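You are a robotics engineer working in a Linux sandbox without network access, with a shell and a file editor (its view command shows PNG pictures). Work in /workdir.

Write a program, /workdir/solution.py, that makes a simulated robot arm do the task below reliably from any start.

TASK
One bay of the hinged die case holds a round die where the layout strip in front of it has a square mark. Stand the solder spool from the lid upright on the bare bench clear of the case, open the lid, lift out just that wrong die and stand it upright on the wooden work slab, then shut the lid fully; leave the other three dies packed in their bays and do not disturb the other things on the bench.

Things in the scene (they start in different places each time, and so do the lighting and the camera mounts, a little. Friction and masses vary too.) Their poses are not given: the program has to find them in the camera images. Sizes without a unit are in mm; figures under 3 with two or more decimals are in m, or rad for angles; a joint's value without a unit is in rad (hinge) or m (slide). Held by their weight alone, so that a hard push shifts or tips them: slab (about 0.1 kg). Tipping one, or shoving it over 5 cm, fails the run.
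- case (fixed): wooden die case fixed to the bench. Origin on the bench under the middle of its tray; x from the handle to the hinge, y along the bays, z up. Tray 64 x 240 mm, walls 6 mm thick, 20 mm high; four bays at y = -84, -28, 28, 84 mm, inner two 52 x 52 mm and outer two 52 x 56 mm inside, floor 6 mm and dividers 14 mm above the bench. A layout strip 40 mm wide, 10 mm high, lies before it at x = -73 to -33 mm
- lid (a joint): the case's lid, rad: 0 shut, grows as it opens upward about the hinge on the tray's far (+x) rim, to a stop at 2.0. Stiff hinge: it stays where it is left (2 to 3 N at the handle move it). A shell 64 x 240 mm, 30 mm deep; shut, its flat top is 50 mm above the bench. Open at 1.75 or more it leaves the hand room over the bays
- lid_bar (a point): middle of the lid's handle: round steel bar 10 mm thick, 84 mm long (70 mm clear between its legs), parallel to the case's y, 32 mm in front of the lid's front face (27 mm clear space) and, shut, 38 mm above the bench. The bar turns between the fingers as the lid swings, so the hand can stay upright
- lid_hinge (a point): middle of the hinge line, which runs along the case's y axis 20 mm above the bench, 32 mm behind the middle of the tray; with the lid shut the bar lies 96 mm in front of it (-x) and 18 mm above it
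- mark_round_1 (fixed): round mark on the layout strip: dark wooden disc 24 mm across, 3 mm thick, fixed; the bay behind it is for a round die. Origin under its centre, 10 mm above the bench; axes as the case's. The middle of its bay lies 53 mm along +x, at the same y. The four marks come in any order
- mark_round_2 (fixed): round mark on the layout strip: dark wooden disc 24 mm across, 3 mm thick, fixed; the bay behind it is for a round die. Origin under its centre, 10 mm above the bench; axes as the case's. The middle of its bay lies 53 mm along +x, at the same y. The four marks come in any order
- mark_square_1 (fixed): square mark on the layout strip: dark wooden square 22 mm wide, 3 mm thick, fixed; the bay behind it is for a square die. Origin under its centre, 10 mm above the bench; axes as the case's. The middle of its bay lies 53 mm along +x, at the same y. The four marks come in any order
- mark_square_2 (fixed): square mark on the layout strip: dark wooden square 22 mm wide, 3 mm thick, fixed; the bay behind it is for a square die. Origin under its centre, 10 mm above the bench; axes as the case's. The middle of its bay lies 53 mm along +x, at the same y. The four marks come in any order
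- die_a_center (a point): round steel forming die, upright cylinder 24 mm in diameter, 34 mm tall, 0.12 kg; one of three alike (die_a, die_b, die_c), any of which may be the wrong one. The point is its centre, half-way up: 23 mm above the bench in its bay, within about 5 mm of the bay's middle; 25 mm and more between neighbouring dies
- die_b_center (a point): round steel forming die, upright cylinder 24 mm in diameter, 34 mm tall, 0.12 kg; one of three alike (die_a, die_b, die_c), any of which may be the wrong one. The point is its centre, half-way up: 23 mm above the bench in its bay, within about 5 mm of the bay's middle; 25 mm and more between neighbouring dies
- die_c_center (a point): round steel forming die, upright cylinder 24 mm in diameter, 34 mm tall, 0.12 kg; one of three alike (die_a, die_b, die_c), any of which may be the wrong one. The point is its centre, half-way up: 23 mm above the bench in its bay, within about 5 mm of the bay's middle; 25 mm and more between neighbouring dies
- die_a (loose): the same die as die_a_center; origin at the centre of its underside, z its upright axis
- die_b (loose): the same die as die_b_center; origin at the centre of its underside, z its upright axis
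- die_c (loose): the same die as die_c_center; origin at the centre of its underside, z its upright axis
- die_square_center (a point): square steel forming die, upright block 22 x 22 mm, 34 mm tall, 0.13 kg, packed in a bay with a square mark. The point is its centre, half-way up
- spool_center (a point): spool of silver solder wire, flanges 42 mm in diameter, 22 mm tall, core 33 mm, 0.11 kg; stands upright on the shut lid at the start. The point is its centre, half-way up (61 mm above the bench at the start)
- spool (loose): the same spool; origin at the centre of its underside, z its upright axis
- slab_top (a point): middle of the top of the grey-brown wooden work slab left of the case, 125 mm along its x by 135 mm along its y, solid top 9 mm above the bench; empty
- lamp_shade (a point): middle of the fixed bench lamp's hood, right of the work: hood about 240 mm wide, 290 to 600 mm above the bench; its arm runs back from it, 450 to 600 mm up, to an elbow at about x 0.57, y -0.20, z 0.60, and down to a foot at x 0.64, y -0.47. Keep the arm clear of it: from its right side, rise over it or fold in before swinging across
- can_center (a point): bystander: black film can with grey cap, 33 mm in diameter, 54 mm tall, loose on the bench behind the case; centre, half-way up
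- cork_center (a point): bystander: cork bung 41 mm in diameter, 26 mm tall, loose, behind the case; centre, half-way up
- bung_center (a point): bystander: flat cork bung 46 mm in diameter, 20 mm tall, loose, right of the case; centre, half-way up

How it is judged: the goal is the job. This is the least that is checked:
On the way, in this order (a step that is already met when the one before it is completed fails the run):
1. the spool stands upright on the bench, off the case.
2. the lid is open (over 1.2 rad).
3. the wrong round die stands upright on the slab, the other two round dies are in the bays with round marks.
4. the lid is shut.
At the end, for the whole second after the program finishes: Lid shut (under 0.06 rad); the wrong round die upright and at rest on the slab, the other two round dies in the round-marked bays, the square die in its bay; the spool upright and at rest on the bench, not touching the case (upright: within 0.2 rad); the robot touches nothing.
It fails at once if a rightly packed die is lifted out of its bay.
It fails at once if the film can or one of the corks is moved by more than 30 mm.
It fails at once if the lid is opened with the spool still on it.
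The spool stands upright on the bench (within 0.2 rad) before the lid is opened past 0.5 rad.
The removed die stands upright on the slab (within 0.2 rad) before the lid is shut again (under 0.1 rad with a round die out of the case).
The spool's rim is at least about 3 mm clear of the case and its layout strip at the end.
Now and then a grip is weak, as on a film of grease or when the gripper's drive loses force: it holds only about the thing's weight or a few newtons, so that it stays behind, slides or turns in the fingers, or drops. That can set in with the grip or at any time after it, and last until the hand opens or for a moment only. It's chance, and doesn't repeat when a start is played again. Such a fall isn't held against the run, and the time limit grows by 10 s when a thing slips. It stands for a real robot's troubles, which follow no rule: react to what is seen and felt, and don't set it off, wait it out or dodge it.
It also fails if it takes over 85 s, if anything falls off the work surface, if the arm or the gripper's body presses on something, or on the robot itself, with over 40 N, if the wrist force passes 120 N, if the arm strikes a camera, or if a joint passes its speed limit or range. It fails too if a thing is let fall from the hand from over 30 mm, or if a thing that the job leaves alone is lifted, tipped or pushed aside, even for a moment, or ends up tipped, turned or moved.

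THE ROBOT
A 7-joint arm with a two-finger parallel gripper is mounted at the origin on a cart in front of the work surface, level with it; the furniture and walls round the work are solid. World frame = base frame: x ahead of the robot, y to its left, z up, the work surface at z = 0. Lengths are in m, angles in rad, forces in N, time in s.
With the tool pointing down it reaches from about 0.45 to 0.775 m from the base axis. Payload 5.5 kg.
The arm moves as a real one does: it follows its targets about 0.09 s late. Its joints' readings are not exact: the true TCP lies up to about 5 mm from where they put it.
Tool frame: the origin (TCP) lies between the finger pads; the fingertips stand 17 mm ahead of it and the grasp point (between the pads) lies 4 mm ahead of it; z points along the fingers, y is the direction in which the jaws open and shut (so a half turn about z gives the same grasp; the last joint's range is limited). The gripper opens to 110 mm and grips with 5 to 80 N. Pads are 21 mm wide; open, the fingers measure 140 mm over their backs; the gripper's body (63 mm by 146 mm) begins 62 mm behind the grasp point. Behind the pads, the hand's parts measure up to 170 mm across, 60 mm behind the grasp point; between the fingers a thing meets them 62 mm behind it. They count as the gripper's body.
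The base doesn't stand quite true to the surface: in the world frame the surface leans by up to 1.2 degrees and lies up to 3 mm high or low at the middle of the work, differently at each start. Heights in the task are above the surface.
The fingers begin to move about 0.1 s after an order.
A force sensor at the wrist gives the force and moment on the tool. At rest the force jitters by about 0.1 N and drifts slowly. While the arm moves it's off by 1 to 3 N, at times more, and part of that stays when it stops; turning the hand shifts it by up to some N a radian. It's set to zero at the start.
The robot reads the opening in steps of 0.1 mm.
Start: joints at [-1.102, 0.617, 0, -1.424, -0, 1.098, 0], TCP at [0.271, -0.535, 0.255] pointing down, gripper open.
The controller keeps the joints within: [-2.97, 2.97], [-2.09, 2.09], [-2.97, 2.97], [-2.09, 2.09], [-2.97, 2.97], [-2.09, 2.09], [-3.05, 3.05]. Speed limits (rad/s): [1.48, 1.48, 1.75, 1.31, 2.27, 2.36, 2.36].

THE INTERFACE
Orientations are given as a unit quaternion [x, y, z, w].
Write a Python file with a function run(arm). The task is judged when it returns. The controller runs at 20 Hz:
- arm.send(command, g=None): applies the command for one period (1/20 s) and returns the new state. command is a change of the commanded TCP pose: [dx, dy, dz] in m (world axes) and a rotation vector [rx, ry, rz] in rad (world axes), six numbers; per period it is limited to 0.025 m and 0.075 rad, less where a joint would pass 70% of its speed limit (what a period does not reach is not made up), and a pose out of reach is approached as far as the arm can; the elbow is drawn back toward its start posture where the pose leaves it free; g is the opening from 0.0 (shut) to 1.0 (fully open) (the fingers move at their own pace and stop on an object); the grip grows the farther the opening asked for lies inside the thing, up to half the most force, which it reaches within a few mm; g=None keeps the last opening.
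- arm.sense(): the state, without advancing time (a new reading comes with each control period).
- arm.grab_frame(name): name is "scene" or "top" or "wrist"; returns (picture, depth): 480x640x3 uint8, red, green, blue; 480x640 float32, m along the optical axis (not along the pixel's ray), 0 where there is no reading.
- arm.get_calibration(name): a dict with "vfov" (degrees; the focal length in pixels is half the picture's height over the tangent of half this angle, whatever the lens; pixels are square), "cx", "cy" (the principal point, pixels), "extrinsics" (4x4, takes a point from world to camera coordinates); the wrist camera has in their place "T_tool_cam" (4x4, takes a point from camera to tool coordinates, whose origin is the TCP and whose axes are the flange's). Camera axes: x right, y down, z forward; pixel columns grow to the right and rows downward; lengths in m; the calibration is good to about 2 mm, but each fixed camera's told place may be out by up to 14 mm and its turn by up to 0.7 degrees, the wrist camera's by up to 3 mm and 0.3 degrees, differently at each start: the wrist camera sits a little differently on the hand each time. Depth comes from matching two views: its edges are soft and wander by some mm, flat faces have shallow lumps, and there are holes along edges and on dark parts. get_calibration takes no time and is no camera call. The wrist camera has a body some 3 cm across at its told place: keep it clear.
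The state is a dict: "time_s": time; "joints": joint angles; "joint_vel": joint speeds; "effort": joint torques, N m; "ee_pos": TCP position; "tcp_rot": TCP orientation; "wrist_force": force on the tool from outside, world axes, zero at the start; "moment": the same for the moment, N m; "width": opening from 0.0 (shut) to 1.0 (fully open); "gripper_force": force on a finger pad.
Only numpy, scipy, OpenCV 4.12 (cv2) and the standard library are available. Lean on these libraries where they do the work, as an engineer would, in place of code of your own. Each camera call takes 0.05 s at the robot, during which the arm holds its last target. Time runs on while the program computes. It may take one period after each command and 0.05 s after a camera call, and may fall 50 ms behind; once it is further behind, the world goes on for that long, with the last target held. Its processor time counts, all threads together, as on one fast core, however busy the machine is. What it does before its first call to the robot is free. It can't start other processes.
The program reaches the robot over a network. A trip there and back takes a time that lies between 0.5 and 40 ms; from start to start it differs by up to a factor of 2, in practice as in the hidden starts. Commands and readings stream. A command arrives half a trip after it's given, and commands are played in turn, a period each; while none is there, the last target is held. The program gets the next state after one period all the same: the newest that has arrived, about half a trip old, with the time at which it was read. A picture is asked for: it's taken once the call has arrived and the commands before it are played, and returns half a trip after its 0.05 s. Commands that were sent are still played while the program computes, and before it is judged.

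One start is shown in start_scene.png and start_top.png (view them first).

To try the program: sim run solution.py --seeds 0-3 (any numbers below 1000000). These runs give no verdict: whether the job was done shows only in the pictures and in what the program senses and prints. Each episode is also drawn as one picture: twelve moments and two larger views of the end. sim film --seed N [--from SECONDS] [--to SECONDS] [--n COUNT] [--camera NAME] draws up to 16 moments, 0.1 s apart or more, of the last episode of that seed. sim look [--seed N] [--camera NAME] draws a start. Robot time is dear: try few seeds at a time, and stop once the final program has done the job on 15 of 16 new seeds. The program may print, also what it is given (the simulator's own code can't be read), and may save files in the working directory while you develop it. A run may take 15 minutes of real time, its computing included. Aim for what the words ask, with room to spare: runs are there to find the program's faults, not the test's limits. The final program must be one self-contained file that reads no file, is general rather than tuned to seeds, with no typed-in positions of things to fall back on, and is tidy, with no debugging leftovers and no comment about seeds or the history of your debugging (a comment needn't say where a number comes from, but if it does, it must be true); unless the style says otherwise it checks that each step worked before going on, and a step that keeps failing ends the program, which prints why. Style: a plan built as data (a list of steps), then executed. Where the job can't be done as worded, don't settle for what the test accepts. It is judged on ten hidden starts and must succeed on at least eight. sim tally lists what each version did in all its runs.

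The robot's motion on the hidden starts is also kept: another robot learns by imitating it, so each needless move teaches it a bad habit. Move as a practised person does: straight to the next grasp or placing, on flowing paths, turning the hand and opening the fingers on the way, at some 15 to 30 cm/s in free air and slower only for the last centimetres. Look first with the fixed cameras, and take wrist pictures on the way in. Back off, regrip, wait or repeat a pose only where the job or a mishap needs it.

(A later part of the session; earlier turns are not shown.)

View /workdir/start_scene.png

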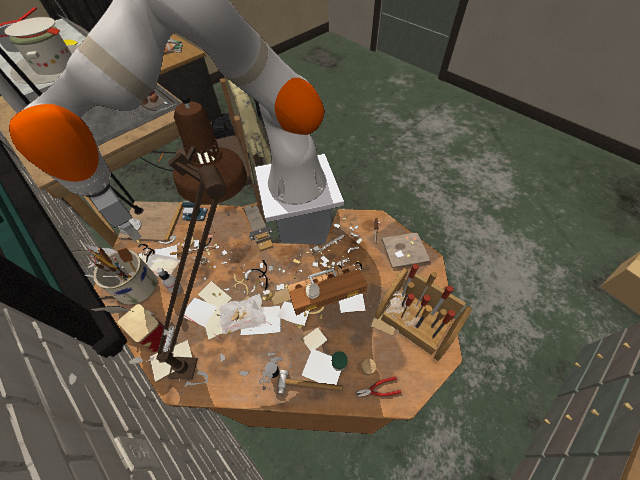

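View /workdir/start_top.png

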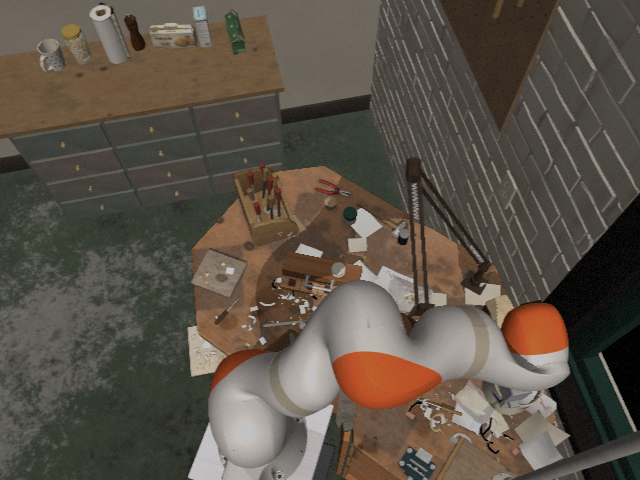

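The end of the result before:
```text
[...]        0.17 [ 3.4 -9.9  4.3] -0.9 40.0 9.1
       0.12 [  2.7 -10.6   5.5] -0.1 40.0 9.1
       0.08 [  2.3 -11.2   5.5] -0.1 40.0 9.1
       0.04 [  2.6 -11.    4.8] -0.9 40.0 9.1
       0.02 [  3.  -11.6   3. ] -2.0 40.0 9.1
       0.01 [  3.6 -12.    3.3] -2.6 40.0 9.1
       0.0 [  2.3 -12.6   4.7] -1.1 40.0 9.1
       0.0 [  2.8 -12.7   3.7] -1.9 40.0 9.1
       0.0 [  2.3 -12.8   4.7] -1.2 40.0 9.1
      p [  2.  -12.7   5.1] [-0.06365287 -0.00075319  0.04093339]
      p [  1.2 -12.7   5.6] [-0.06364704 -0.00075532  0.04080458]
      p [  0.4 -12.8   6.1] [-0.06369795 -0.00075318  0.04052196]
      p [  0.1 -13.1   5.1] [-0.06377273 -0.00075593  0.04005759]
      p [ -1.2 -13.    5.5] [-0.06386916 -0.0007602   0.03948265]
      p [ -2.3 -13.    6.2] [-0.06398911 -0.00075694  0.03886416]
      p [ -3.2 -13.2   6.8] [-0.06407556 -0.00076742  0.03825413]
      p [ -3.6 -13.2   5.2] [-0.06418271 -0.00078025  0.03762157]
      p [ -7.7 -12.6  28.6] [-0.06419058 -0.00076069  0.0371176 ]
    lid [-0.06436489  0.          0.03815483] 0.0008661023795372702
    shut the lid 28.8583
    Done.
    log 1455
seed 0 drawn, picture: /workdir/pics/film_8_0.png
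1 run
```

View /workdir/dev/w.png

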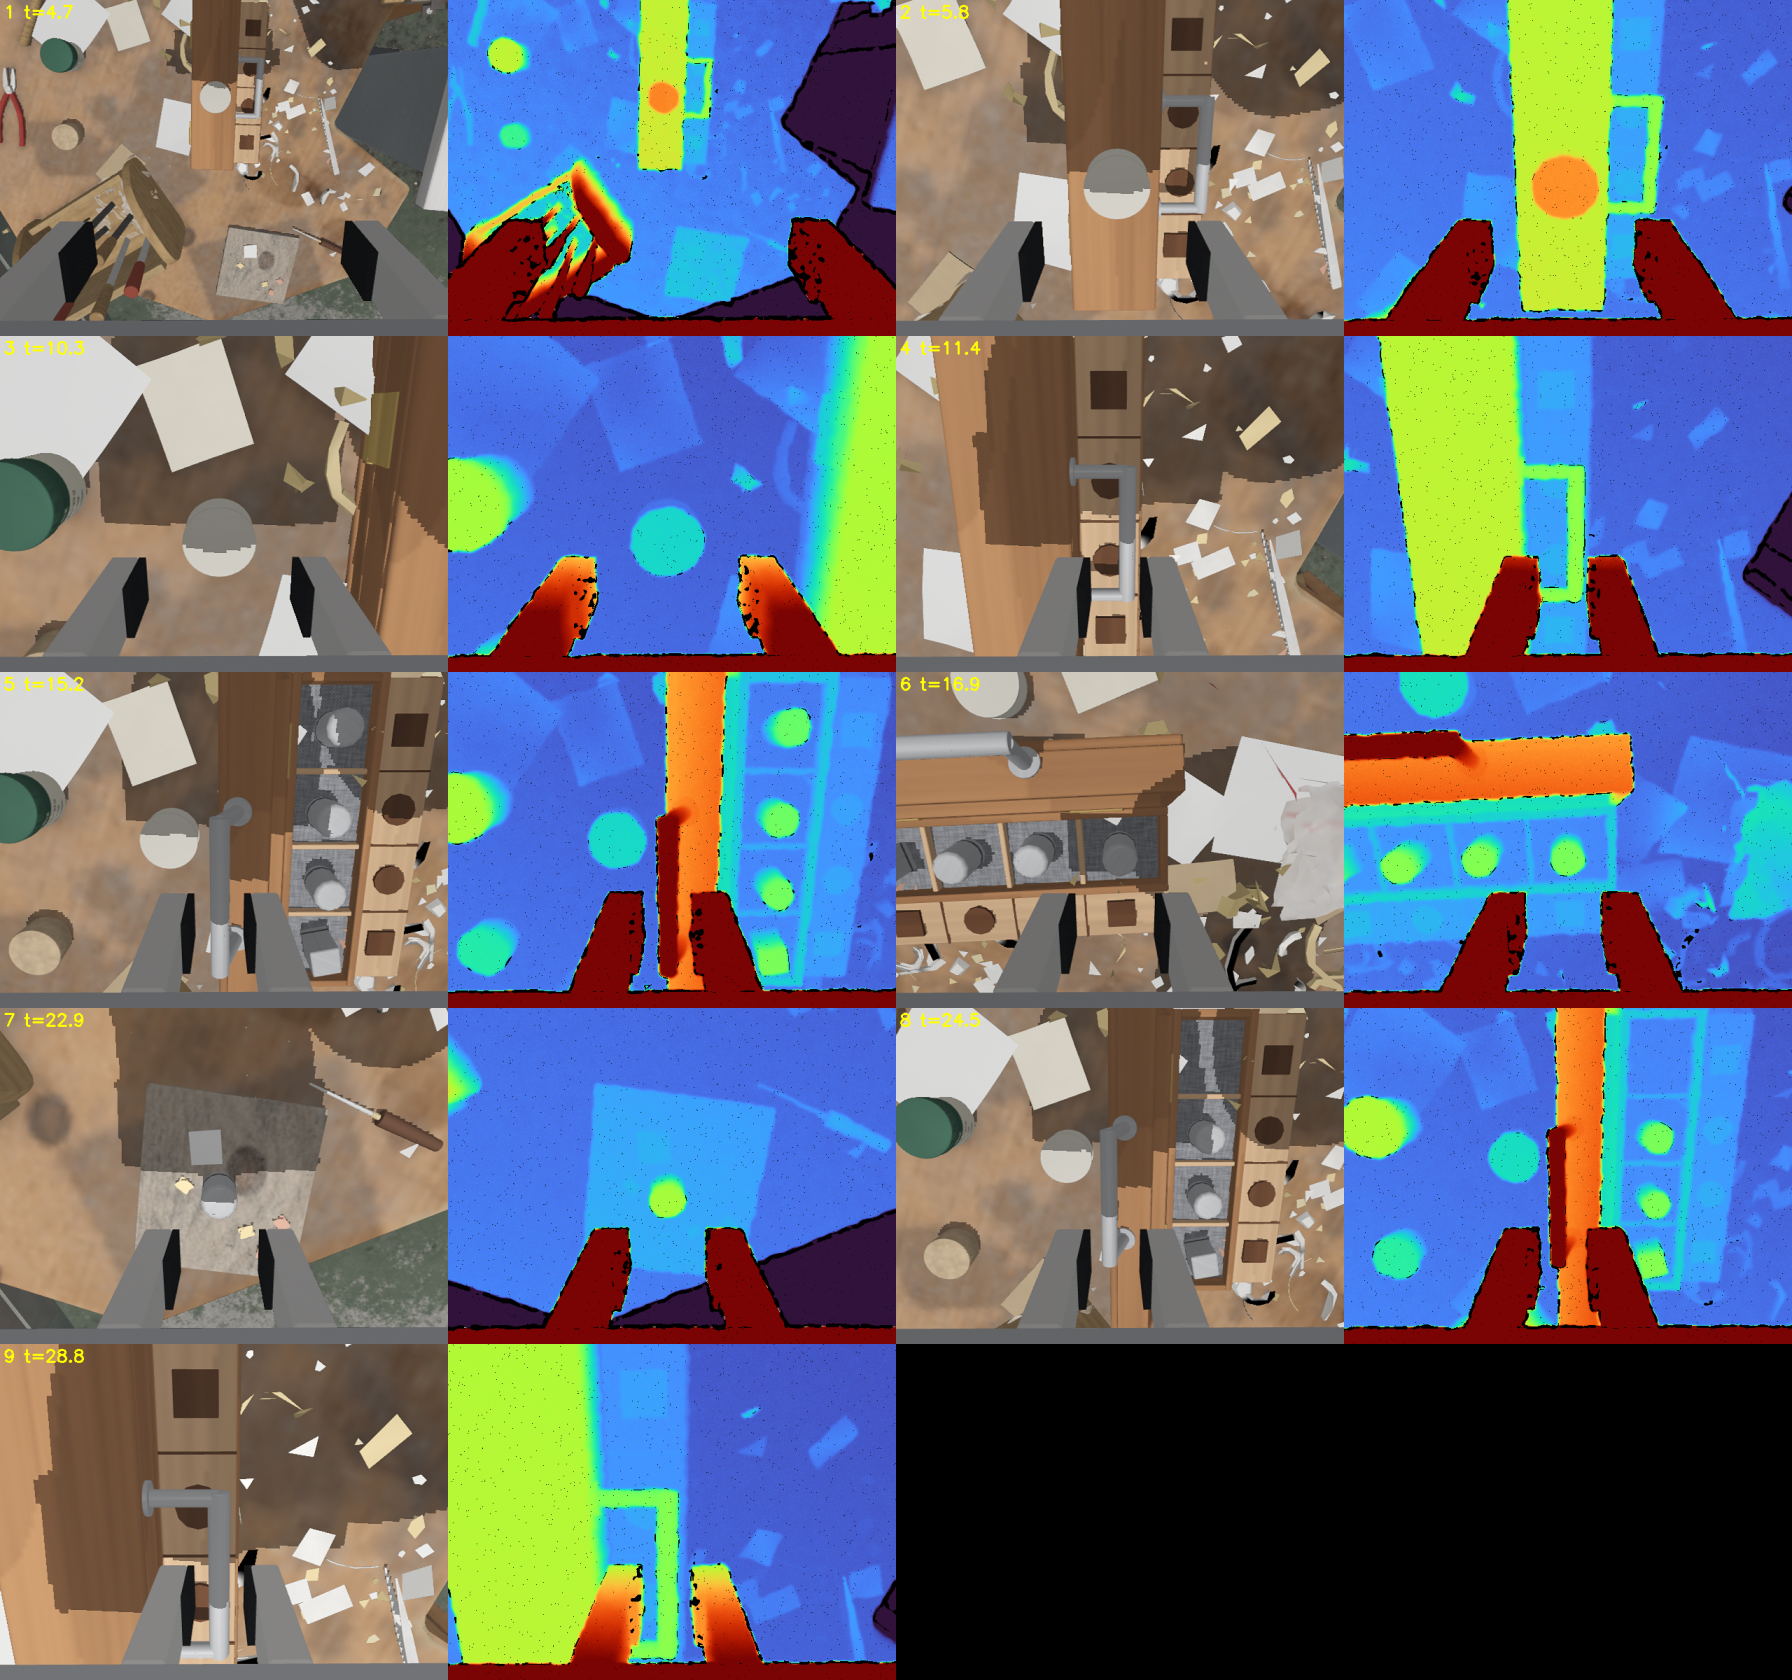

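```bash
cd /workdir/dev; python3 - <<'E'
from util import *
d=pickle.load(open('log_1455.pkl','rb'));F=[f for f in d['frames'] if f[0]=='wrist']
a=F[5][1][0][130:460,400:560];b=F[6][1][0][190:320,0:400]
cv2.imwrite('w.png',np.vstack([cv2.resize(np.rot90(a)[...,::-1].copy(),(1320,640),interpolation=cv2.INTER_CUBIC),cv2.resize(b[...,::-1].copy(),(1320,429),interpolation=cv2.INTER_CUBIC)]))
E
```

View /workdir/dev/w.png

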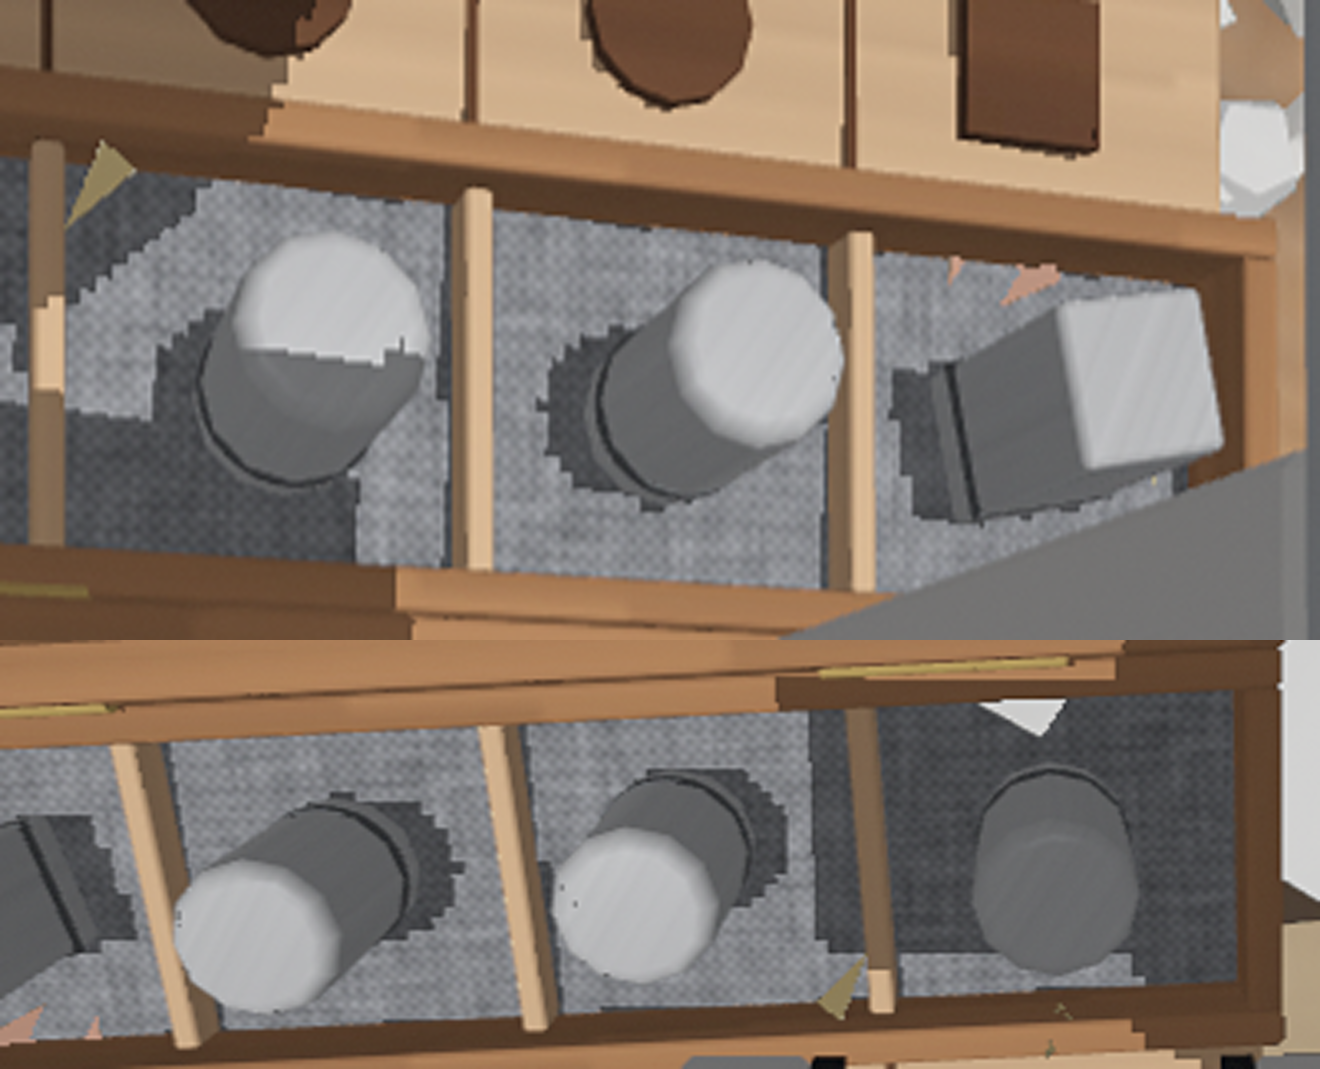

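```bash
cd /workdir/dev; cp ../solution.py v1_solution.py; python3 - <<'E'
s=open('../solution.py').read()
head=s[:s.index('# ======================================================================== motion')]
def rep(a,b):
    global head
    assert head.count(a)==1,a
    head=head.replace(a,b)
rep("from collections import namedtuple\nfrom dataclasses import dataclass\n","from collections import deque, namedtuple\nfrom dataclasses import dataclass, field\n")
rep("UPPER_ARM, FOREARM, WRIST_DROP = 0.42, 0.40, 0.093        # last: shoulder height less hand length\n","SHOULDER_HEIGHT, UPPER_ARM, FOREARM, HAND_LENGTH = 0.36, 0.42, 0.40, 0.267\n")
rep("TURN_RATE = 1.2                   # rad/s","TURN_RATE, LEAN_RATE = 1.2, 0.7   # rad/s\nMAX_LEAN = 1.25")
rep("# ---- The robot\n","UP = np.array([0.0, 0.0, 1.0])\n\n# ---- The robot\n")
rep("BAR_RADIUS, BAR_ROLLS_UNTIL = 0.005, 0.8\n","BAR_RADIUS, BAR_ROLLS_UNTIL, BAR_OPENING = 0.005, 0.8, 0.020\n")
rep(head[head.index('@dataclass'):head.index('# ======================================================================== geometry')],'''@dataclass
class Thing:
    """A round thing that is to be stood somewhere else."""
    name: str
    radius: float
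    height: float
    grip_depth: float             # how far the fingertips go below its top
    opening: float                # jaw opening for taking and releasing it
    heading: float                # of the hand that takes it
    leeway: float                 # how far from its goal it may stand
    base: np.ndarray = None       # centre of its underside, as last known
    axis: np.ndarray = field(default_factory=UP.copy)
    goal: np.ndarray = None
    grasp: np.ndarray = None      # TCP place for taking it when it is not upright

    @property
    def centre(self):
        return self.base + self.axis * self.height / 2

    @property
    def tilt(self):
        return np.arccos(np.clip(self.axis[2], -1, 1))

    @property
    def bottom(self):
        """Height of its lowest point."""
        return (self.centre[2] - self.height / 2 * abs(np.cos(self.tilt))
                - self.radius * np.sin(self.tilt))

    @property
    def at_goal(self):
        offset = self.base - self.goal
        return self.tilt == 0 and np.hypot(*offset[:2]) < self.leeway and abs(offset[2]) < 0.005


''')
rep('''# ======================================================================== vision
''','''def cylinder_distance(points, centre, axis, thing):
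    """Signed distance from the surface of a thing in the given pose, negative inside."""
    along = (points - centre) @ axis
    across = np.linalg.norm(points - centre - along[:, None] * axis, axis=1)
    return np.maximum(across - thing.radius, np.abs(along) - thing.height / 2)


def hand_rotation(heading, lean):
    """Turn of the hand from upright at heading 0.  A lean lifts the camera's side."""
    return Rotation.from_euler("ZY", [heading, -lean])


def hand_fits(points, tcp, heading, opening):
    """Whether the upright hand can come down to a place without meeting any of the points."""
    x, y, z = hand_rotation(heading, 0).inv().apply(points - tcp).T
    fingers = ((np.abs(x) < 0.013) & (np.abs(y) > opening / 2 - 0.001)
               & (np.abs(y) < opening / 2 + 0.017) & (z > -TIP - 0.001))
    body = (np.abs(x) < 0.038) & (np.abs(y) < 0.09) & (z > 0.05)
    camera = (np.hypot(x - 0.073, y) < 0.03) & (z > 0.09)
    return np.count_nonzero(fingers | body | camera) < 4


# ======================================================================== vision
''')
rep('''    hand_fits = ((highest_near(0.06, 0.025) < 0.010) & (highest_near(0.10, 0.05) < 0.060)
                 & (highest_near(0.04, 0.11) < 0.10))''','''    hand_clear = ((highest_near(0.06, 0.025) < 0.010) & (highest_near(0.10, 0.05) < 0.060)
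                  & (highest_near(0.04, 0.11) < 0.10))''')
rep("usable = (hand_fits &","usable = (hand_clear &")
rep(head[head.index('def highest_points'):head.index('def find_bare_spot')],'''def highest_points(points, plan):
    """For each cell of a plan view, the highest of the points over it (0 if there is none)."""
    cell = plan.x[1, 0] - plan.x[0, 0]
    index = np.round((points[:, :2] - (plan.x[0, 0], plan.y[0, 0])) / cell).astype(int)
    inside = np.all((index >= 0) & (index < plan.x.shape), axis=1)
    highest = np.zeros(plan.x.shape, np.float32)
    np.maximum.at(highest, tuple(index[inside].T), points[inside, 2])
    return highest


''')
rep('''    highest = highest_points(view, case, plan)
    highest[rectangle_distance(plan.x, plan.y, LID_SIZE) < 0.01] = LID_TOP    # the spool will be gone
''','''    points = view.cloud(case, 2)
    highest = highest_points(points[points[:, 2] < OVERVIEW_HEIGHT - 0.1], plan)
    highest[rectangle_distance(plan.x, plan.y, LID_SIZE) < 0.01] = LID_TOP
''')
head+='''def fit_cylinder(points, thing):
    """Returns (misfit, centre, axis) of the thing's pose that best explains the points."""
    def axis_of(p):
        return np.array([np.sin(p[3]) * np.cos(p[4]), np.sin(p[3]) * np.sin(p[4]), np.cos(p[3])])

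    points = points[::len(points) // 300 + 1]
    middle, top = points[:, :2].mean(axis=0), np.percentile(points[:, 2], 90)
    starts = [[*middle, top - thing.height / 2, 0.05, turn] for turn in (0, np.pi / 2)]
    starts += [[*middle, top - thing.radius, np.pi / 2, turn] for turn in np.arange(4) * np.pi / 4]
    fit = min((least_squares(lambda p: cylinder_distance(points, p[:3], axis_of(p), thing), start,
                             loss="soft_l1", f_scale=0.001, x_scale=[1, 1, 1, 50, 50], max_nfev=25)
               for start in starts), key=lambda fit: fit.cost)
    axis = axis_of(fit.x)
    return np.abs(fit.fun).mean(), fit.x[:3], axis * np.copysign(1, axis[2])


def upper_end(view, case, die, centre, axis):
    """Direction of a lying die's top: away from the dark ring near its foot."""
    side = np.cross(axis, UP) / np.linalg.norm(np.cross(axis, UP))
    along, turn = np.meshgrid(np.arange(0.006, 0.0155, 0.0004), np.linspace(-0.5, 0.5, 9))
    surface = centre + die.radius * (np.sin(turn)[..., None] * side
                                     + np.cos(turn)[..., None] * np.cross(side, axis))

    def ring_contrast(direction):
        points = transform(np.linalg.inv(view.pose) @ case, surface + along[..., None] * direction)
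        shade = cv2.remap(view.colour, view.project(points).astype(np.float32), None,
                          cv2.INTER_LINEAR).mean(axis=(0, 2))
        return np.max(np.minimum(shade[:-8], shade[8:]) / (shade[4:-4] + 1))

    return min((axis, -axis), key=ring_contrast)


'''
tail='''# ======================================================================== motion

def arm_angles(pose):
    """Rough joints 1, 2, 4, 6 and 7, up to sign and offset, for a pose of the hand."""
    x, y, z = pose[:3] + hand_rotation(*pose[3:]).apply(UP * HAND_LENGTH)
    out, up = np.hypot(x, y), z - SHOULDER_HEIGHT
    elbow = np.arccos(np.clip((out ** 2 + up ** 2 - UPPER_ARM ** 2 - FOREARM ** 2)
                              / (2 * UPPER_ARM * FOREARM), -1, 1))
    shoulder = np.arctan2(out, up) - np.arctan2(FOREARM * np.sin(elbow),
                                                UPPER_ARM + FOREARM * np.cos(elbow))
    swing = np.arctan2(y, x)
    return np.array([swing, shoulder, elbow, shoulder + elbow, swing - pose[3]])


class Stroke:
    """One movement, eased in and out.  Strokes that overlap in time add up to a flowing path.

    shape maps progress, 0 to 1, to the change of pose made so far.
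    """

'''+s[s.index('    def __init__(self, shape, cruise, ramp)'):s.index('class Hand:')]+'''class Hand:
    """The hand.  Its pose is [x, y, z, heading, lean]; the heading points to its camera.

    The methods take and give places and headings in self.frame.
    """

    def __init__(self, arm):
        self.arm, self.state = arm, arm.sense()
        self.calibration = arm.get_calibration("wrist")
        self.mount = np.array(self.calibration["T_tool_cam"])
        self.frame = np.eye(4)
        x, y, _ = Rotation.from_quat(self.state["tcp_rot"]).apply([-1, 0, 0])
        self.commanded = np.r_[self.state["ee_pos"], np.arctan2(y, x), 0]
        self.end = self.commanded.copy()          # where the running strokes lead
        self.trail = deque([self.commanded], maxlen=6)
        self.strokes = []
        self.opening = MAX_OPENING
        self.holding = None                       # name of what must stay in the jaws
        self.usual_force = self.force

    @property
    def position(self):
        return transform(np.linalg.inv(self.frame), self.state["ee_pos"])

    @property
    def destination(self):
        return transform(np.linalg.inv(self.frame), self.end[:3])

    @property
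    def heading(self):
        return self.end[3] - heading_of(self.frame)

    @property
    def force(self):
        return np.array(self.state["wrist_force"])

    @property
    def width(self):
        return self.state["width"] * MAX_OPENING

    @property
    def empty(self):
        """Whether the jaws have closed as far as asked without meeting anything."""
        return self.width < self.opening + 0.0005 and self.state["gripper_force"] < 1

    def tick(self):
        """Plays one control period, watching for collisions and for a lost grip."""
        self.send(self.next_target())
        surprise = self.force - self.usual_force
        self.usual_force = self.usual_force + 0.1 * surprise
        if self.strokes and np.linalg.norm(surprise) > BUMP_FORCE:
            self.stop_on_contact()
            raise StepFailed("the hand ran into something")
        if self.holding and self.empty:
            name, self.holding = self.holding, None
            raise StepFailed(f"the {name} slipped from the fingers")

    def next_target(self):
        """Advances the strokes by a period, or by less where a joint would get too fast."""
        def target_after(time):
            for stroke in self.strokes:
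                stroke.time += time
            return self.end - sum(stroke.rest for stroke in self.strokes)

        target = target_after(PERIOD)
        haste = np.max(np.abs(arm_angles(target) - arm_angles(self.commanded))
                       / (JOINT_RATES * PERIOD))
        if haste > 1:
            target = target_after(PERIOD / haste - PERIOD)
        self.strokes = [stroke for stroke in self.strokes if not stroke.done]
        return target

    def send(self, target):
        turn = hand_rotation(*target[3:]) * hand_rotation(*self.commanded[3:]).inv()
        self.state = self.arm.send(np.r_[target[:3] - self.commanded[:3], turn.as_rotvec()],
                                   self.opening / MAX_OPENING)
        self.trail.append(target)
        # An arm that is off its recent targets had a command cut short, which is made up next.
        recent, at = np.array(self.trail)[:, :3], self.state["ee_pos"]
        lost = at - np.clip(at, recent.min(axis=0) - 0.0015, recent.max(axis=0) + 0.0015)
        self.trail = deque((pose + np.r_[lost, 0, 0] for pose in self.trail), self.trail.maxlen)
        self.commanded = self.trail[-1]

    def begin(self, shape, cruise, ramp):
        stroke = Stroke(shape, cruise, ramp)
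        self.strokes.append(stroke)
        self.end = self.end + shape(1.0)
        return stroke

    def head_for(self, place, speed, heading=None, lean=None, ramp=0.4):
        """Starts a straight stroke from the end of the earlier ones to a place."""
        change = np.r_[transform(self.frame, place) - self.end[:3],
                       0 if heading is None else heading - self.heading,
                       0 if lean is None else lean - self.end[4]]
        cruise = max(np.linalg.norm(change[:3]) / speed, abs(change[3]) / TURN_RATE,
                     abs(change[4]) / LEAN_RATE)
        return self.begin(lambda progress: progress * change, cruise, ramp)

    def follow(self, stroke, blend):
        """Plays until no more than the blend distance is left of a stroke."""
        while not stroke.done and np.linalg.norm(stroke.rest * [1, 1, 1, 0.1, 0.1]) > blend:
            self.tick()

    def move(self, place, speed, heading=None, lean=None, blend=0.0, ramp=0.4):
        self.follow(self.head_for(place, speed, heading, lean, ramp), blend)

    def finish(self):
        while self.strokes:
            self.tick()

    def creep_down(self, distance, until_force):
        """Goes on down slowly, no farther than a distance, until the upward force is reached."""
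        creep = self.head_for(raised(self.destination, -distance), CREEP, ramp=0.1)
        while not creep.done and self.force[2] < until_force:
            self.tick()
        self.stop_on_contact()

    def brake(self):
        """Drops the running strokes and comes to rest over a few periods."""
        if self.strokes:
            step = self.trail[-1] - self.trail[-2]
            for share in (0.7, 0.4, 0.15):
                self.send(self.commanded + share * step)
            self.strokes, self.end = [], self.commanded.copy()

    def stop_on_contact(self):
        """Drops the running strokes, along with the way by which the arm lags its target."""
        self.strokes, self.end = [], np.r_[self.state["ee_pos"], self.commanded[3:]]

    def grip(self, name, thickness, squeeze):
        """Closes the jaws and checks that something of the right thickness is between them."""
        self.opening = thickness - squeeze
        for count in range(20):
            before = self.width
            self.tick()
            if count >= 3 and abs(self.width - before) < 0.0003:
                break
        if self.empty or abs(self.width - thickness) > 0.004:
            raise StepFailed(f"the fingers missed the {name}")
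        self.holding = name

    def release(self, opening):
        clear = min(opening - 0.002, self.width + 0.006)
        self.holding, self.opening = None, opening
        for _ in range(12):
            self.tick()
            if self.width > clear:
                break

    def look(self):
        """A wrist picture, placed where the moving hand was when it was taken."""
        before = self.arm.sense()
        colour, depth = self.arm.grab_frame("wrist")
        after = self.state = self.arm.sense()
        late = 1 - PERIOD / max(after["time_s"] - before["time_s"], PERIOD)
        weights, tool = [1 - late, late], np.eye(4)
        tool[:3, :3] = Rotation.from_quat([before["tcp_rot"],
                                           after["tcp_rot"]]).mean(weights).as_matrix()
        tool[:3, 3] = np.average([before["ee_pos"], after["ee_pos"]], axis=0, weights=weights)
        return View(colour, depth, self.calibration, tool @ self.mount)

    def calibrate_camera(self):
        view = View(*self.arm.grab_frame("wrist"), self.calibration, self.mount)
        self.mount[:3, 3] += camera_shift(view, self.width)


# ======================================================================== the job

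class Job:
    """The steps of the job and what is known of the scene."""

    def __init__(self, arm):
        self.arm, self.hand = arm, Hand(arm)
        self.spool = Thing("spool", 0.021, 0.022, grip_depth=0.019, opening=0.064,
                           heading=ACROSS, leeway=0.008)
        self.die = Thing("die", 0.012, 0.034, grip_depth=0.017, opening=0.035,
                         heading=ALONG, leeway=0.035)
        self.marks = np.zeros(len(BAYS))          # summed evidence from read_marks
        self.bar = bar_position(0)
        self.packed_dies = []                     # places of the dies that stay
        self.overview = None                      # picture of the bench before the work
        self.view = None                          # the latest wrist picture

    @property
    def case(self):
        return self.hand.frame

    def look(self):
        self.view = self.hand.look()
        return self.view

    # ---- Finding things

'''+s[s.index('    def find_case(self)'):s.index('    def survey(self)')]+'''    def survey(self):
        """Finds the case, the spool, the slab and a place for the spool in one wrist picture.

        The hand moves on between the parts of the computation.
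        """
        hand = self.hand
        view = self.overview = self.look()
        bench = find_bench(view, 0.001)
        hand.frame = fit_case(view, bench @ planar_frame(*self.case[:2, 3], heading_of(self.case)))
        hand.tick()
        top = find_upright(view, self.case, self.spool, UP * LID_TOP, 0.12)
        if top is None:
            raise StepFailed("there is no spool on the lid")
        self.spool.base = top.base
        hand.tick()
        self.spool.goal = find_bare_spot(view, self.case, self.spool)
        self.marks += read_marks(view, self.case)
        hand.tick()
        plan = view.plan(self.case, SLAB_TOP, (-0.03, 0.3), (0.25, 0.2), 0.004)
        score, x, y, _ = find_rectangle(plan, SLAB_TOP, 0.004, SLAB_SIZE,
                                        np.arange(0, np.pi / 2, 0.13))
        print("slab", score, x, y, "case", self.case[:2, 3].round(3), round(heading_of(self.case), 2))
        if score < 0.45:
            raise StepFailed("the slab is not in view")
        self.die.goal = np.array([x, y, SLAB_TOP])

    def widen_view(self):
        self.hand.move([0, 0.07, OVERVIEW_HEIGHT + 0.05], CARRY)

    def refine_case(self, view):
        """Corrects the case's frame from a close picture of the spool on the lid."""
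        spool = transform(self.case, self.spool.base)
        level = self.case @ planar_frame(0, 0, 0, self.spool.base[2] - LID_TOP)
        self.hand.frame = fit_case(view, level, reaches=(0.006,))
        self.spool.base = transform(np.linalg.inv(self.case), spool)
        self.marks += read_marks(view, self.case)

    def choose_die(self):
        """Picks out the round die behind a square mark in the picture of the opened case."""
        self.marks += read_marks(self.view, self.case)
        order = np.argsort(self.marks)
        if self.marks[order[2]] - self.marks[order[1]] < 0.1:
            raise StepFailed("the marks cannot be told apart")
        bays = [np.array([0, y, BAY_FLOOR]) for y in BAYS]
        tops = {bay: find_upright(self.view, self.case, self.die, bays[bay], 0.015)
                for bay in order[2:]}
        print("marks", self.marks.round(2), {int(k): v and round(v.squareness, 2) for k, v in tops.items()})
        if None in tops.values() or np.ptp([top.squareness for top in tops.values()]) < 0.6:
            raise StepFailed("the dies behind the square marks cannot be told apart")
        wrong = min(tops, key=lambda bay: tops[bay].squareness)
        self.die.base = tops[wrong].base
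        self.packed_dies = bays[:wrong] + bays[wrong + 1:]

    def look_into_case(self):
        self.hand.opening = MAX_OPENING / 2
        self.hand.move([0, 0, 0.14], CARRY, ALONG)
        self.look()

    def known_heights(self, plan):
        """How high the bench's contents stand at each cell, leaving out the thing being moved."""
        points = self.overview.cloud(self.case, 2)
        heights = highest_points(points[points[:, 2] < OVERVIEW_HEIGHT - 0.1], plan)
        tray = rectangle_distance(plan.x, plan.y, LID_SIZE) < 0.004
        heights[tray] = LID_TOP
        if self.packed_dies:
            by_case = np.abs(plan.y) < LID_SIZE[1] / 2 + 0.004
            heights[by_case & (plan.x < 0) & (plan.x > -0.075)] = MARK_TOP
            heights[tray] = WALL_TOP
            heights[by_case & (plan.x > HINGE[0]) & (plan.x < HINGE[0] + 0.06)] = np.inf
            for (x, y, _), radius in [(self.spool.base, 0.022),
                                      *((die, 0.018) for die in self.packed_dies)]:
                heights[np.hypot(plan.x - x, plan.y - y) < radius] = np.inf
        return cv2.dilate(heights, np.ones((3, 3), np.uint8))

    def find_again(self, thing):
        """After a mishap, rises and finds where and how the thing has come to rest."""
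        hand = self.hand
        if hand.holding:
            hand.move(raised(hand.destination, 0.015), APPROACH)
            return
        hand.opening = thing.opening
        hand.move(at_height(hand.destination, max(0.17, hand.destination[2] + 0.08)), CARRY, lean=0)
        hand.opening = MAX_OPENING
        view = self.look()
        points = view.cloud(self.case, 2)
        points = points[points[:, 2] < hand.position[2] - TIP - 0.01]
        plan = view.plan(self.case, 0, hand.position[:2], (0.2, 0.2), 0.003)
        risen = highest_points(points, plan) > self.known_heights(plan) + 0.005
        _, labels, stats, _ = cv2.connectedComponentsWithStats(risen.astype(np.uint8))
        for label in 1 + np.argsort(-stats[1:, cv2.CC_STAT_AREA])[:3]:
            cells = np.c_[plan.x[labels == label], plan.y[labels == label]]
            near = points[np.linalg.norm(points[:, :2] - cells.mean(axis=0), axis=1) < 0.03]
            near = near[cKDTree(cells).query(near[:, :2])[0] < 0.004]
            if len(cells) < 20 or len(near) < 50:
                continue
            misfit, centre, axis = fit_cylinder(near[near[:, 2] > near[:, 2].max() - 0.016], thing)
            print("again", len(cells), misfit, centre, axis)
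            if misfit < 0.001:
                break
        else:
            raise StepFailed(f"the {thing.name} is not to be seen")
        if axis[2] > np.cos(0.12):
            axis = UP
        elif thing is self.die and axis[2] < 0.5:
            axis = upper_end(view, self.case, thing, centre, axis)
        thing.axis, thing.base = axis, centre - axis * thing.height / 2
        print("  axis", axis)
        if not thing.at_goal:
            self.plan_grasp(thing, points[cylinder_distance(points, centre, axis, thing) > 0.004])

    def plan_grasp(self, thing, obstacles):
        """Finds a way to take a thing that is not where it started."""
        if thing is self.spool and thing.tilt > 0.8:
            raise StepFailed("the spool lies on its rim")
        if thing.tilt == 0:
            headings = [thing.heading, ACROSS, ALONG, ACROSS / 2, -ACROSS / 2]
            places = [self.upright_grasp(thing)]
        else:                                     # jaws across its axis, camera toward its top
            headings = [np.arctan2(thing.axis[1], thing.axis[0])]
            if thing.tilt < 0.4 or thing is self.spool:
                headings.append(headings[0] - np.copysign(np.pi, headings[0]))
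            middle = thing.centre + 0.15 * thing.height * thing.axis
            places = [raised(middle, TIP - depth) for depth in (0.009, 0.006, 0.003)]
        for place in places:
            x, y, _ = transform(self.case, place)
            for heading in headings:
                wrist = np.angle(np.exp(1j * (heading + heading_of(self.case) - np.arctan2(y, x))))
                heading = wrist + np.arctan2(y, x) - heading_of(self.case)
                if abs(wrist) < 3.0 and hand_fits(obstacles, place, heading, thing.opening):
                    thing.grasp, thing.heading = place, heading
                    return
        raise StepFailed(f"there is no room to take the {thing.name}")

    # ---- Moving things

    @staticmethod
    def upright_grasp(thing):
        return raised(thing.base, thing.height - thing.grip_depth + TIP)

    def come_down(self, hover, grasp, heading, measure):
        """Goes by way of hover down to grasp, which measure(view) corrects on the way down."""
        hand = self.hand
        travel = hand.head_for(hover, FAST, heading)
        hand.follow(travel, blend=0.02)
        hand.head_for(grasp, APPROACH)
        hand.follow(travel, blend=0.002)
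        hand.head_for(measure(self.look()), APPROACH, ramp=0.15)
        hand.finish()

    def pick(self, thing, hover_height):
        def measure(view):
            top = find_upright(view, self.case, thing, thing.base, 0.012)
            print("pick", thing.base.round(4), top and (top.base.round(4), round(top.squareness, 2)))
            if top is None:
                raise StepFailed(f"the {thing.name} is not where it was")
            if thing is self.die and top.squareness > 1.1:
                raise StepFailed("the die under the hand is square")
            thing.base = top.base
            if thing is self.spool and thing.grasp is None:
                self.refine_case(view)
            return self.upright_grasp(thing)

        hand, hover = self.hand, at_height(thing.centre, hover_height)
        hand.opening = thing.opening
        if thing.tilt == 0:
            self.come_down(hover, self.upright_grasp(thing), thing.heading, measure)
        else:
            hand.move(at_height(thing.grasp, hover_height), CARRY, thing.heading, blend=0.003)
            hand.move(thing.grasp, APPROACH)
        hand.grip(thing.name, 2 * thing.radius, squeeze=0.008)
        into_hand = hand_rotation(hand.heading, 0).inv()
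        self.held = into_hand.apply([thing.base - hand.destination, thing.axis])

    def lift(self, thing, clear_height):
        """Lifts the thing straight up until its lowest point is at a height."""
        self.follow_hand(thing, self.hand.destination, self.hand.heading)
        rise = max(clear_height - thing.bottom, thing.grip_depth + 0.009)
        self.hand.move(raised(self.hand.destination, rise), CARRY, blend=0.008, ramp=0.25)

    def follow_hand(self, thing, tcp, heading, lean=0.0):
        """Sets the pose that the held thing has for a pose of the hand."""
        offset, thing.axis = hand_rotation(heading, lean).apply(self.held)
        thing.base = tcp + offset

    def check_hold(self, thing):
        """Measures how far a thing taken upright has slid or turned in the fingers."""
        view = self.look()
        upright_hand = view.pose @ np.linalg.inv(self.hand.mount) @ np.diag([-1, 1, -1, 1])
        points = view.cloud(upright_hand, 2)
        points = points[(np.hypot(points[:, 0], points[:, 1]) < 0.55 * thing.radius)
                        & (np.abs(points[:, 2]) < TIP + 0.003)]
        if len(points) > 30:
            a, b, top = np.linalg.lstsq(np.c_[points[:, :2], np.ones(len(points))], points[:, 2],
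                                        rcond=None)[0]
            axis = np.array([-a, -b, 1]) / np.linalg.norm([a, b, 1])
            print("hold", len(points), self.held[0].round(4), (UP * top - axis * thing.height).round(4), axis.round(3))
            self.held = np.array([UP * top - axis * thing.height, axis])

    def put_down(self, thing):
        """Carries the thing level to above its goal, lowers it until it touches, and lets go."""
        hand = self.hand
        travel = hand.head_for(at_height(thing.goal, hand.destination[2]), CARRY, ACROSS)
        hand.follow(travel, blend=0.012)
        lean = 0.0
        if self.held[1, 2] > 0.99:
            self.check_hold(thing)
        elif thing is self.die and self.held[1, 2] < np.cos(0.4):     # stand a fallen die up
            lean = min(np.arccos(self.held[1, 2]), MAX_LEAN)
            hand.move(hand.destination, CARRY, lean=lean, blend=0.005)
        self.follow_hand(thing, np.zeros(3), ACROSS, lean)
        landing = thing.goal - at_height(thing.centre, thing.bottom)
        hand.move(raised(landing, 0.004), APPROACH, blend=0.002, ramp=0.3)
        hand.creep_down(0.010, hand.usual_force[2] + TOUCH_FORCE)
        print("touch", (hand.position - landing).round(4))
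        hand.release(thing.opening)
        if lean:
            hand.move(hand.destination + hand_rotation(ACROSS, lean).apply(UP * 0.04), APPROACH,
                      blend=0.005)

    def check_placed(self, thing, height):
        """Rises off the thing and looks on the way whether it stands where it should."""
        self.hand.move(at_height(self.hand.destination, height), CARRY, lean=0, blend=0.015)
        top = find_upright(self.look(), self.case, thing, thing.goal, 0.02)
        print("placed", thing.goal, top and top.base.round(4))
        if top is not None:
            thing.base, thing.axis = top.base, UP
        if top is None or not thing.at_goal:
            raise StepFailed(f"the {thing.name} does not stand where it was put")

    def move_spool(self):
        hand, spool = self.hand, self.spool
        if not hand.holding:
            if spool.at_goal:
                return
            self.pick(spool, 0.15)
            self.lift(spool, LID_TOP + 0.028 if spool.base[0] < HINGE[0] + spool.radius else 0)
        self.put_down(spool)
        self.check_placed(spool, 0.11)

    def move_die(self):
        hand, die = self.hand, self.die
        if not hand.holding:
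            if die.at_goal:
                return
            self.pick(die, 0.135)
            self.lift(die, WALL_TOP + 0.016)
        x, y, z = hand.destination
        if x > MARK_X + 0.01 and y < BAYS[-1] - 0.02:     # round the other dies, not over them
            hand.move([MARK_X, y, z], CARRY, blend=0.025, ramp=0.3)
        self.put_down(die)
        self.check_placed(die, 0.15)

    # ---- The lid

    def swing_lid(self, angle):
        """Takes the handle, swings the lid to an angle, lets go and looks where the lid is."""
        def measure(view):
            self.bar = find_bar(view, self.case, hand.position[2] - TIP)
            self.marks += read_marks(view, self.case)
            print("bar", round(lid_angle(self.bar), 3), (self.bar - bar_position(lid_angle(self.bar))).round(4))
            return raised(self.bar, 0.003)

        hand = self.hand
        hand.opening = BAR_OPENING
        self.come_down(raised(self.bar, 0.072), raised(self.bar, 0.003), ACROSS, measure)
        free = hand.force
        hand.grip("handle", 2 * BAR_RADIUS, squeeze=0.001)
        start, to_world = lid_angle(self.bar), self.case[:3, :3]
        sweep = angle - start

        def path(progress):
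            # Until the lid is well up, the turning bar rolls down the pad that lifts it.
            roll = BAR_RADIUS * np.clip(progress * sweep, 0, max(BAR_ROLLS_UNTIL - start, 0))
            moved = bar_position(start + progress * sweep) - bar_position(start)
            return np.r_[to_world @ raised(moved, roll), 0, 0]

        arc = hand.begin(path, abs(sweep) * BAR_REACH / 0.15, 0.5)
        while not arc.done and (angle > 0 or np.linalg.norm(arc.rest) > 0.002):
            hand.tick()
            slope = lid_angle(hand.position) + BAR_RISE
            for way in np.array([[-np.cos(slope), 0, np.sin(slope)], [0, 1, 0]]) @ to_world.T:
                strain = (hand.force - free) @ way
                hand.end[:3] += way * (strain - np.clip(strain, -3, 3)) * GIVE * PERIOD
        if angle == 0:
            hand.creep_down(0.007, free[2] + SHUT_FORCE)
        self.leave_lid()

    def leave_lid(self):
        hand = self.hand
        hand.release(BAR_OPENING)
        hand.move(raised(hand.destination, 0.05), CARRY, blend=0.010, ramp=0.3)
        self.bar = find_bar(self.look(), self.case, hand.position[2] - TIP)
        print("lid", round(lid_angle(self.bar), 3))

    def open_lid(self):
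        if lid_angle(self.bar) < LID_OPEN_ENOUGH:
            self.swing_lid(LID_OPEN)
        if lid_angle(self.bar) < LID_OPEN_ENOUGH:
            raise StepFailed(f"the lid opened only to {lid_angle(self.bar):.2f} rad")

    def shut_lid(self):
        if lid_angle(self.bar) > LID_SHUT_ENOUGH:
            self.swing_lid(0)
        if lid_angle(self.bar) > LID_SHUT_ENOUGH:
            raise StepFailed(f"the lid is still {lid_angle(self.bar):.2f} rad open")


# A step's action raises StepFailed if it did not work; recover prepares the next try.
Step = namedtuple("Step", "name action tries recover", defaults=[None])

PLAN = [
    Step("find the case", Job.find_case, 3),
    Step("cross over the lamp", Job.cross_lamp, 1),
    Step("survey the work", Job.survey, 2, Job.widen_view),
    Step("stand the spool on the bench", Job.move_spool, 4, lambda job: job.find_again(job.spool)),
    Step("open the lid", Job.open_lid, 4, Job.leave_lid),
    Step("pick out the wrong die", Job.choose_die, 3, Job.look_into_case),
    Step("stand the die on the slab", Job.move_die, 4, lambda job: job.find_again(job.die)),
    Step("shut the lid", Job.shut_lid, 4, Job.leave_lid),
]


def run(arm):
    job = Job(arm)
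    for step in PLAN:
        for attempt in range(step.tries):
            try:
                if attempt and step.recover:
                    step.recover(job)
                step.action(job)
                break
            except StepFailed as failure:
                job.hand.brake()
                print(f"{job.hand.state['time_s']:.1f} s, {step.name}: {failure}")
        else:
            print(f"Stopped: could not {step.name}.")
            return
    job.hand.finish()
    print("Done.")
'''
rep("BUMP_FORCE, TOUCH_FORCE = 25.0, 4.0","BUMP_FORCE, TOUCH_FORCE, SHUT_FORCE = 25.0, 4.0, 9.0")
rep("from scipy.spatial.transform","from scipy.spatial import cKDTree\nfrom scipy.spatial.transform")
tail=tail.replace("        self.overview = None ","        self.held = None                          # base and axis of the held thing, in the hand\n        self.overview = None ")
open('../solution.py','w').write(head+tail)
E
./go.sh 1-4 --film
```

```text
seed 1: ran (31.21 s, 0.07 s of it while the program computed)
  peaks (forces smoothed over 0.04 s; joint_speed as a share of its limit): {'wrist_N': 30.61, 'joint_speed': 0.58}
  printed:
    slab 0.7432575 0.006000000000000005 0.288 case [0.52  0.031] 0.37
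    pick [-0.0066  0.0237  0.0495] (array([-0.0078,  0.0232,  0.0499]), np.float64(0.17))
    hold 1128 [ 0.    0.   -0.02] [-0.0003 -0.0002 -0.0194] [0.012 0.007 1.   ]
    touch [-0.     -0.      0.0015]
    placed [ 0.143 -0.093  0.   ] [ 0.1402 -0.0935  0.0017]
    bar 0.007 [-0.0006  0.      0.0001]
    lid 1.883
    marks [-1.05 -0.59  0.52  0.57] {2: np.float64(1.61), 3: np.float64(0.12)}
    pick [0.0011 0.0814 0.0066] (array([0.0009, 0.0823, 0.0066]), np.float64(0.21))
    hold 369 [-0.    -0.    -0.034] [-0.0004  0.0001 -0.0338] [ 0.012 -0.003  1.   ]
    21.7 s, stand the die on the slab: the hand ran into something
    21.8 s, stand the die on the slab: the hand ran into something
    hold 376 [-0.0004  0.0001 -0.0338] [-0.0007 -0.0003 -0.0338] [0.021 0.008 1.   ]
    touch [-0.      0.      0.0002]
    placed [0.006 0.288 0.009] [0.0063 0.2882 0.0109]
    bar 1.887 [0.0004 0.     0.0008]
    lid 0.011
    Done.
    log 9446
seed 2: ran (29.75 s, 0.06 s of it while the program computed)
  peaks (forces smoothed over 0.04 s; joint_speed as a share of its limit): {'wrist_N': 30.03, 'joint_speed': 0.58}
  printed:
    slab 0.8865382 -0.05 0.312 case [ 0.51  -0.013] 0.07
    pick [-0.0004  0.0665  0.0491] (array([-0.0004,  0.0662,  0.0472]), np.float64(0.18))
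    hold 1161 [ 0.    0.   -0.02] [-0.0004 -0.     -0.0194] [0.018 0.002 1.   ]
    touch [-0.0001 -0.      0.0014]
    placed [0.14  0.018 0.   ] [0.1425 0.0175 0.0021]
    bar 0.013 [ 0.0011  0.     -0.0002]
    lid 1.889
    marks [ 0.84 -0.63  0.52 -1.01] {2: np.float64(1.63), 0: np.float64(0.14)}
    pick [ 0.0009 -0.0802  0.0075] (array([ 0.0021, -0.0816,  0.0072]), np.float64(0.31))
    hold 357 [-0.     0.    -0.034] [-0.0001  0.0001 -0.034 ] [ 0.002 -0.002  1.   ]
    touch [ 0.     -0.      0.0003]
    placed [-0.05   0.312  0.009] [-0.051   0.312   0.0116]
    bar 1.889 [0.0008 0.     0.0014]
    lid 0.011
    Done.
    log 8703
seed 3: ran (29.39 s, 0.06 s of it while the program computed)
  peaks (forces smoothed over 0.04 s; joint_speed as a share of its limit): {'wrist_N': 29.71, 'joint_speed': 0.58}
  printed:
    slab 0.6940281 0.0020000000000000018 0.27599999999999997 case [0.523 0.027] 0.33
    pick [0.0009 0.0485 0.0494] (array([-0.0005,  0.0476,  0.0487]), np.float64(0.06))
    hold 1158 [-0.   -0.   -0.02] [ 0.      0.001  -0.0205] [-0.002 -0.044  0.999]
    touch [ 0.      0.     -0.0004]
    placed [ 0.146 -0.084  0.   ] [ 0.1458 -0.0848  0.001 ]
    bar 0.005 [ 0.0002  0.     -0.    ]
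    lid 1.886
    marks [-0.7  -0.53  0.64  0.84] {2: np.float64(1.31), 3: np.float64(0.2)}
    pick [0.0025 0.0842 0.0072] (array([0.0015, 0.0856, 0.0062]), np.float64(0.23))
    hold 382 [-0.     0.    -0.034] [ 0.0006  0.0003 -0.0343] [-0.019 -0.01   1.   ]
    touch [-0.     -0.     -0.0003]
    placed [0.002 0.276 0.009] [0.0009 0.2762 0.0094]
    bar 1.893 [0.0001 0.     0.0002]
    lid 0.003
    Done.
    log 7758
seed 4: ran (29.66 s, 0.07 s of it while the program computed)
  peaks (forces smoothed over 0.04 s; joint_speed as a share of its limit): {'wrist_N': 28.58, 'joint_speed': 0.58}
  printed:
    slab 0.7124024 0.0020000000000000018 0.304 case [ 0.534 -0.006] 0.32
    pick [-0.0063  0.0343  0.0496] (array([-0.0063,  0.0324,  0.0498]), np.float64(0.18))
    hold 1147 [ 0.    0.   -0.02] [-0.0002 -0.0001 -0.02  ] [0.007 0.003 1.   ]
    touch [-0.      0.      0.0008]
    placed [ 0.116 -0.015  0.   ] [ 0.1153 -0.0154  0.001 ]
    bar 0.004 [-0.0002  0.      0.    ]
    lid 1.891
    marks [ 1.1  -0.63 -0.76  0.78] {3: np.float64(1.74), 0: np.float64(0.17)}
    pick [ 0.0013 -0.0853  0.006 ] (array([ 0.0014, -0.0871,  0.0068]), np.float64(0.22))
    hold 356 [ 0.     0.    -0.034] [-0.0008  0.0008 -0.0339] [ 0.023 -0.023  0.999]
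    touch [-0.0001 -0.     -0.0004]
    placed [0.002 0.304 0.009] [0.0014 0.304  0.0088]
    bar 1.891 [0.0001 0.     0.0002]
    lid 0.016
    Done.
    log 8966
seed 1 drawn, picture: /workdir/pics/film_12_1.png
seed 2 drawn, picture: /workdir/pics/film_12_2.png
seed 3 drawn, picture: /workdir/pics/film_12_3.png
seed 4 drawn, picture: /workdir/pics/film_12_4.png
4 run
```

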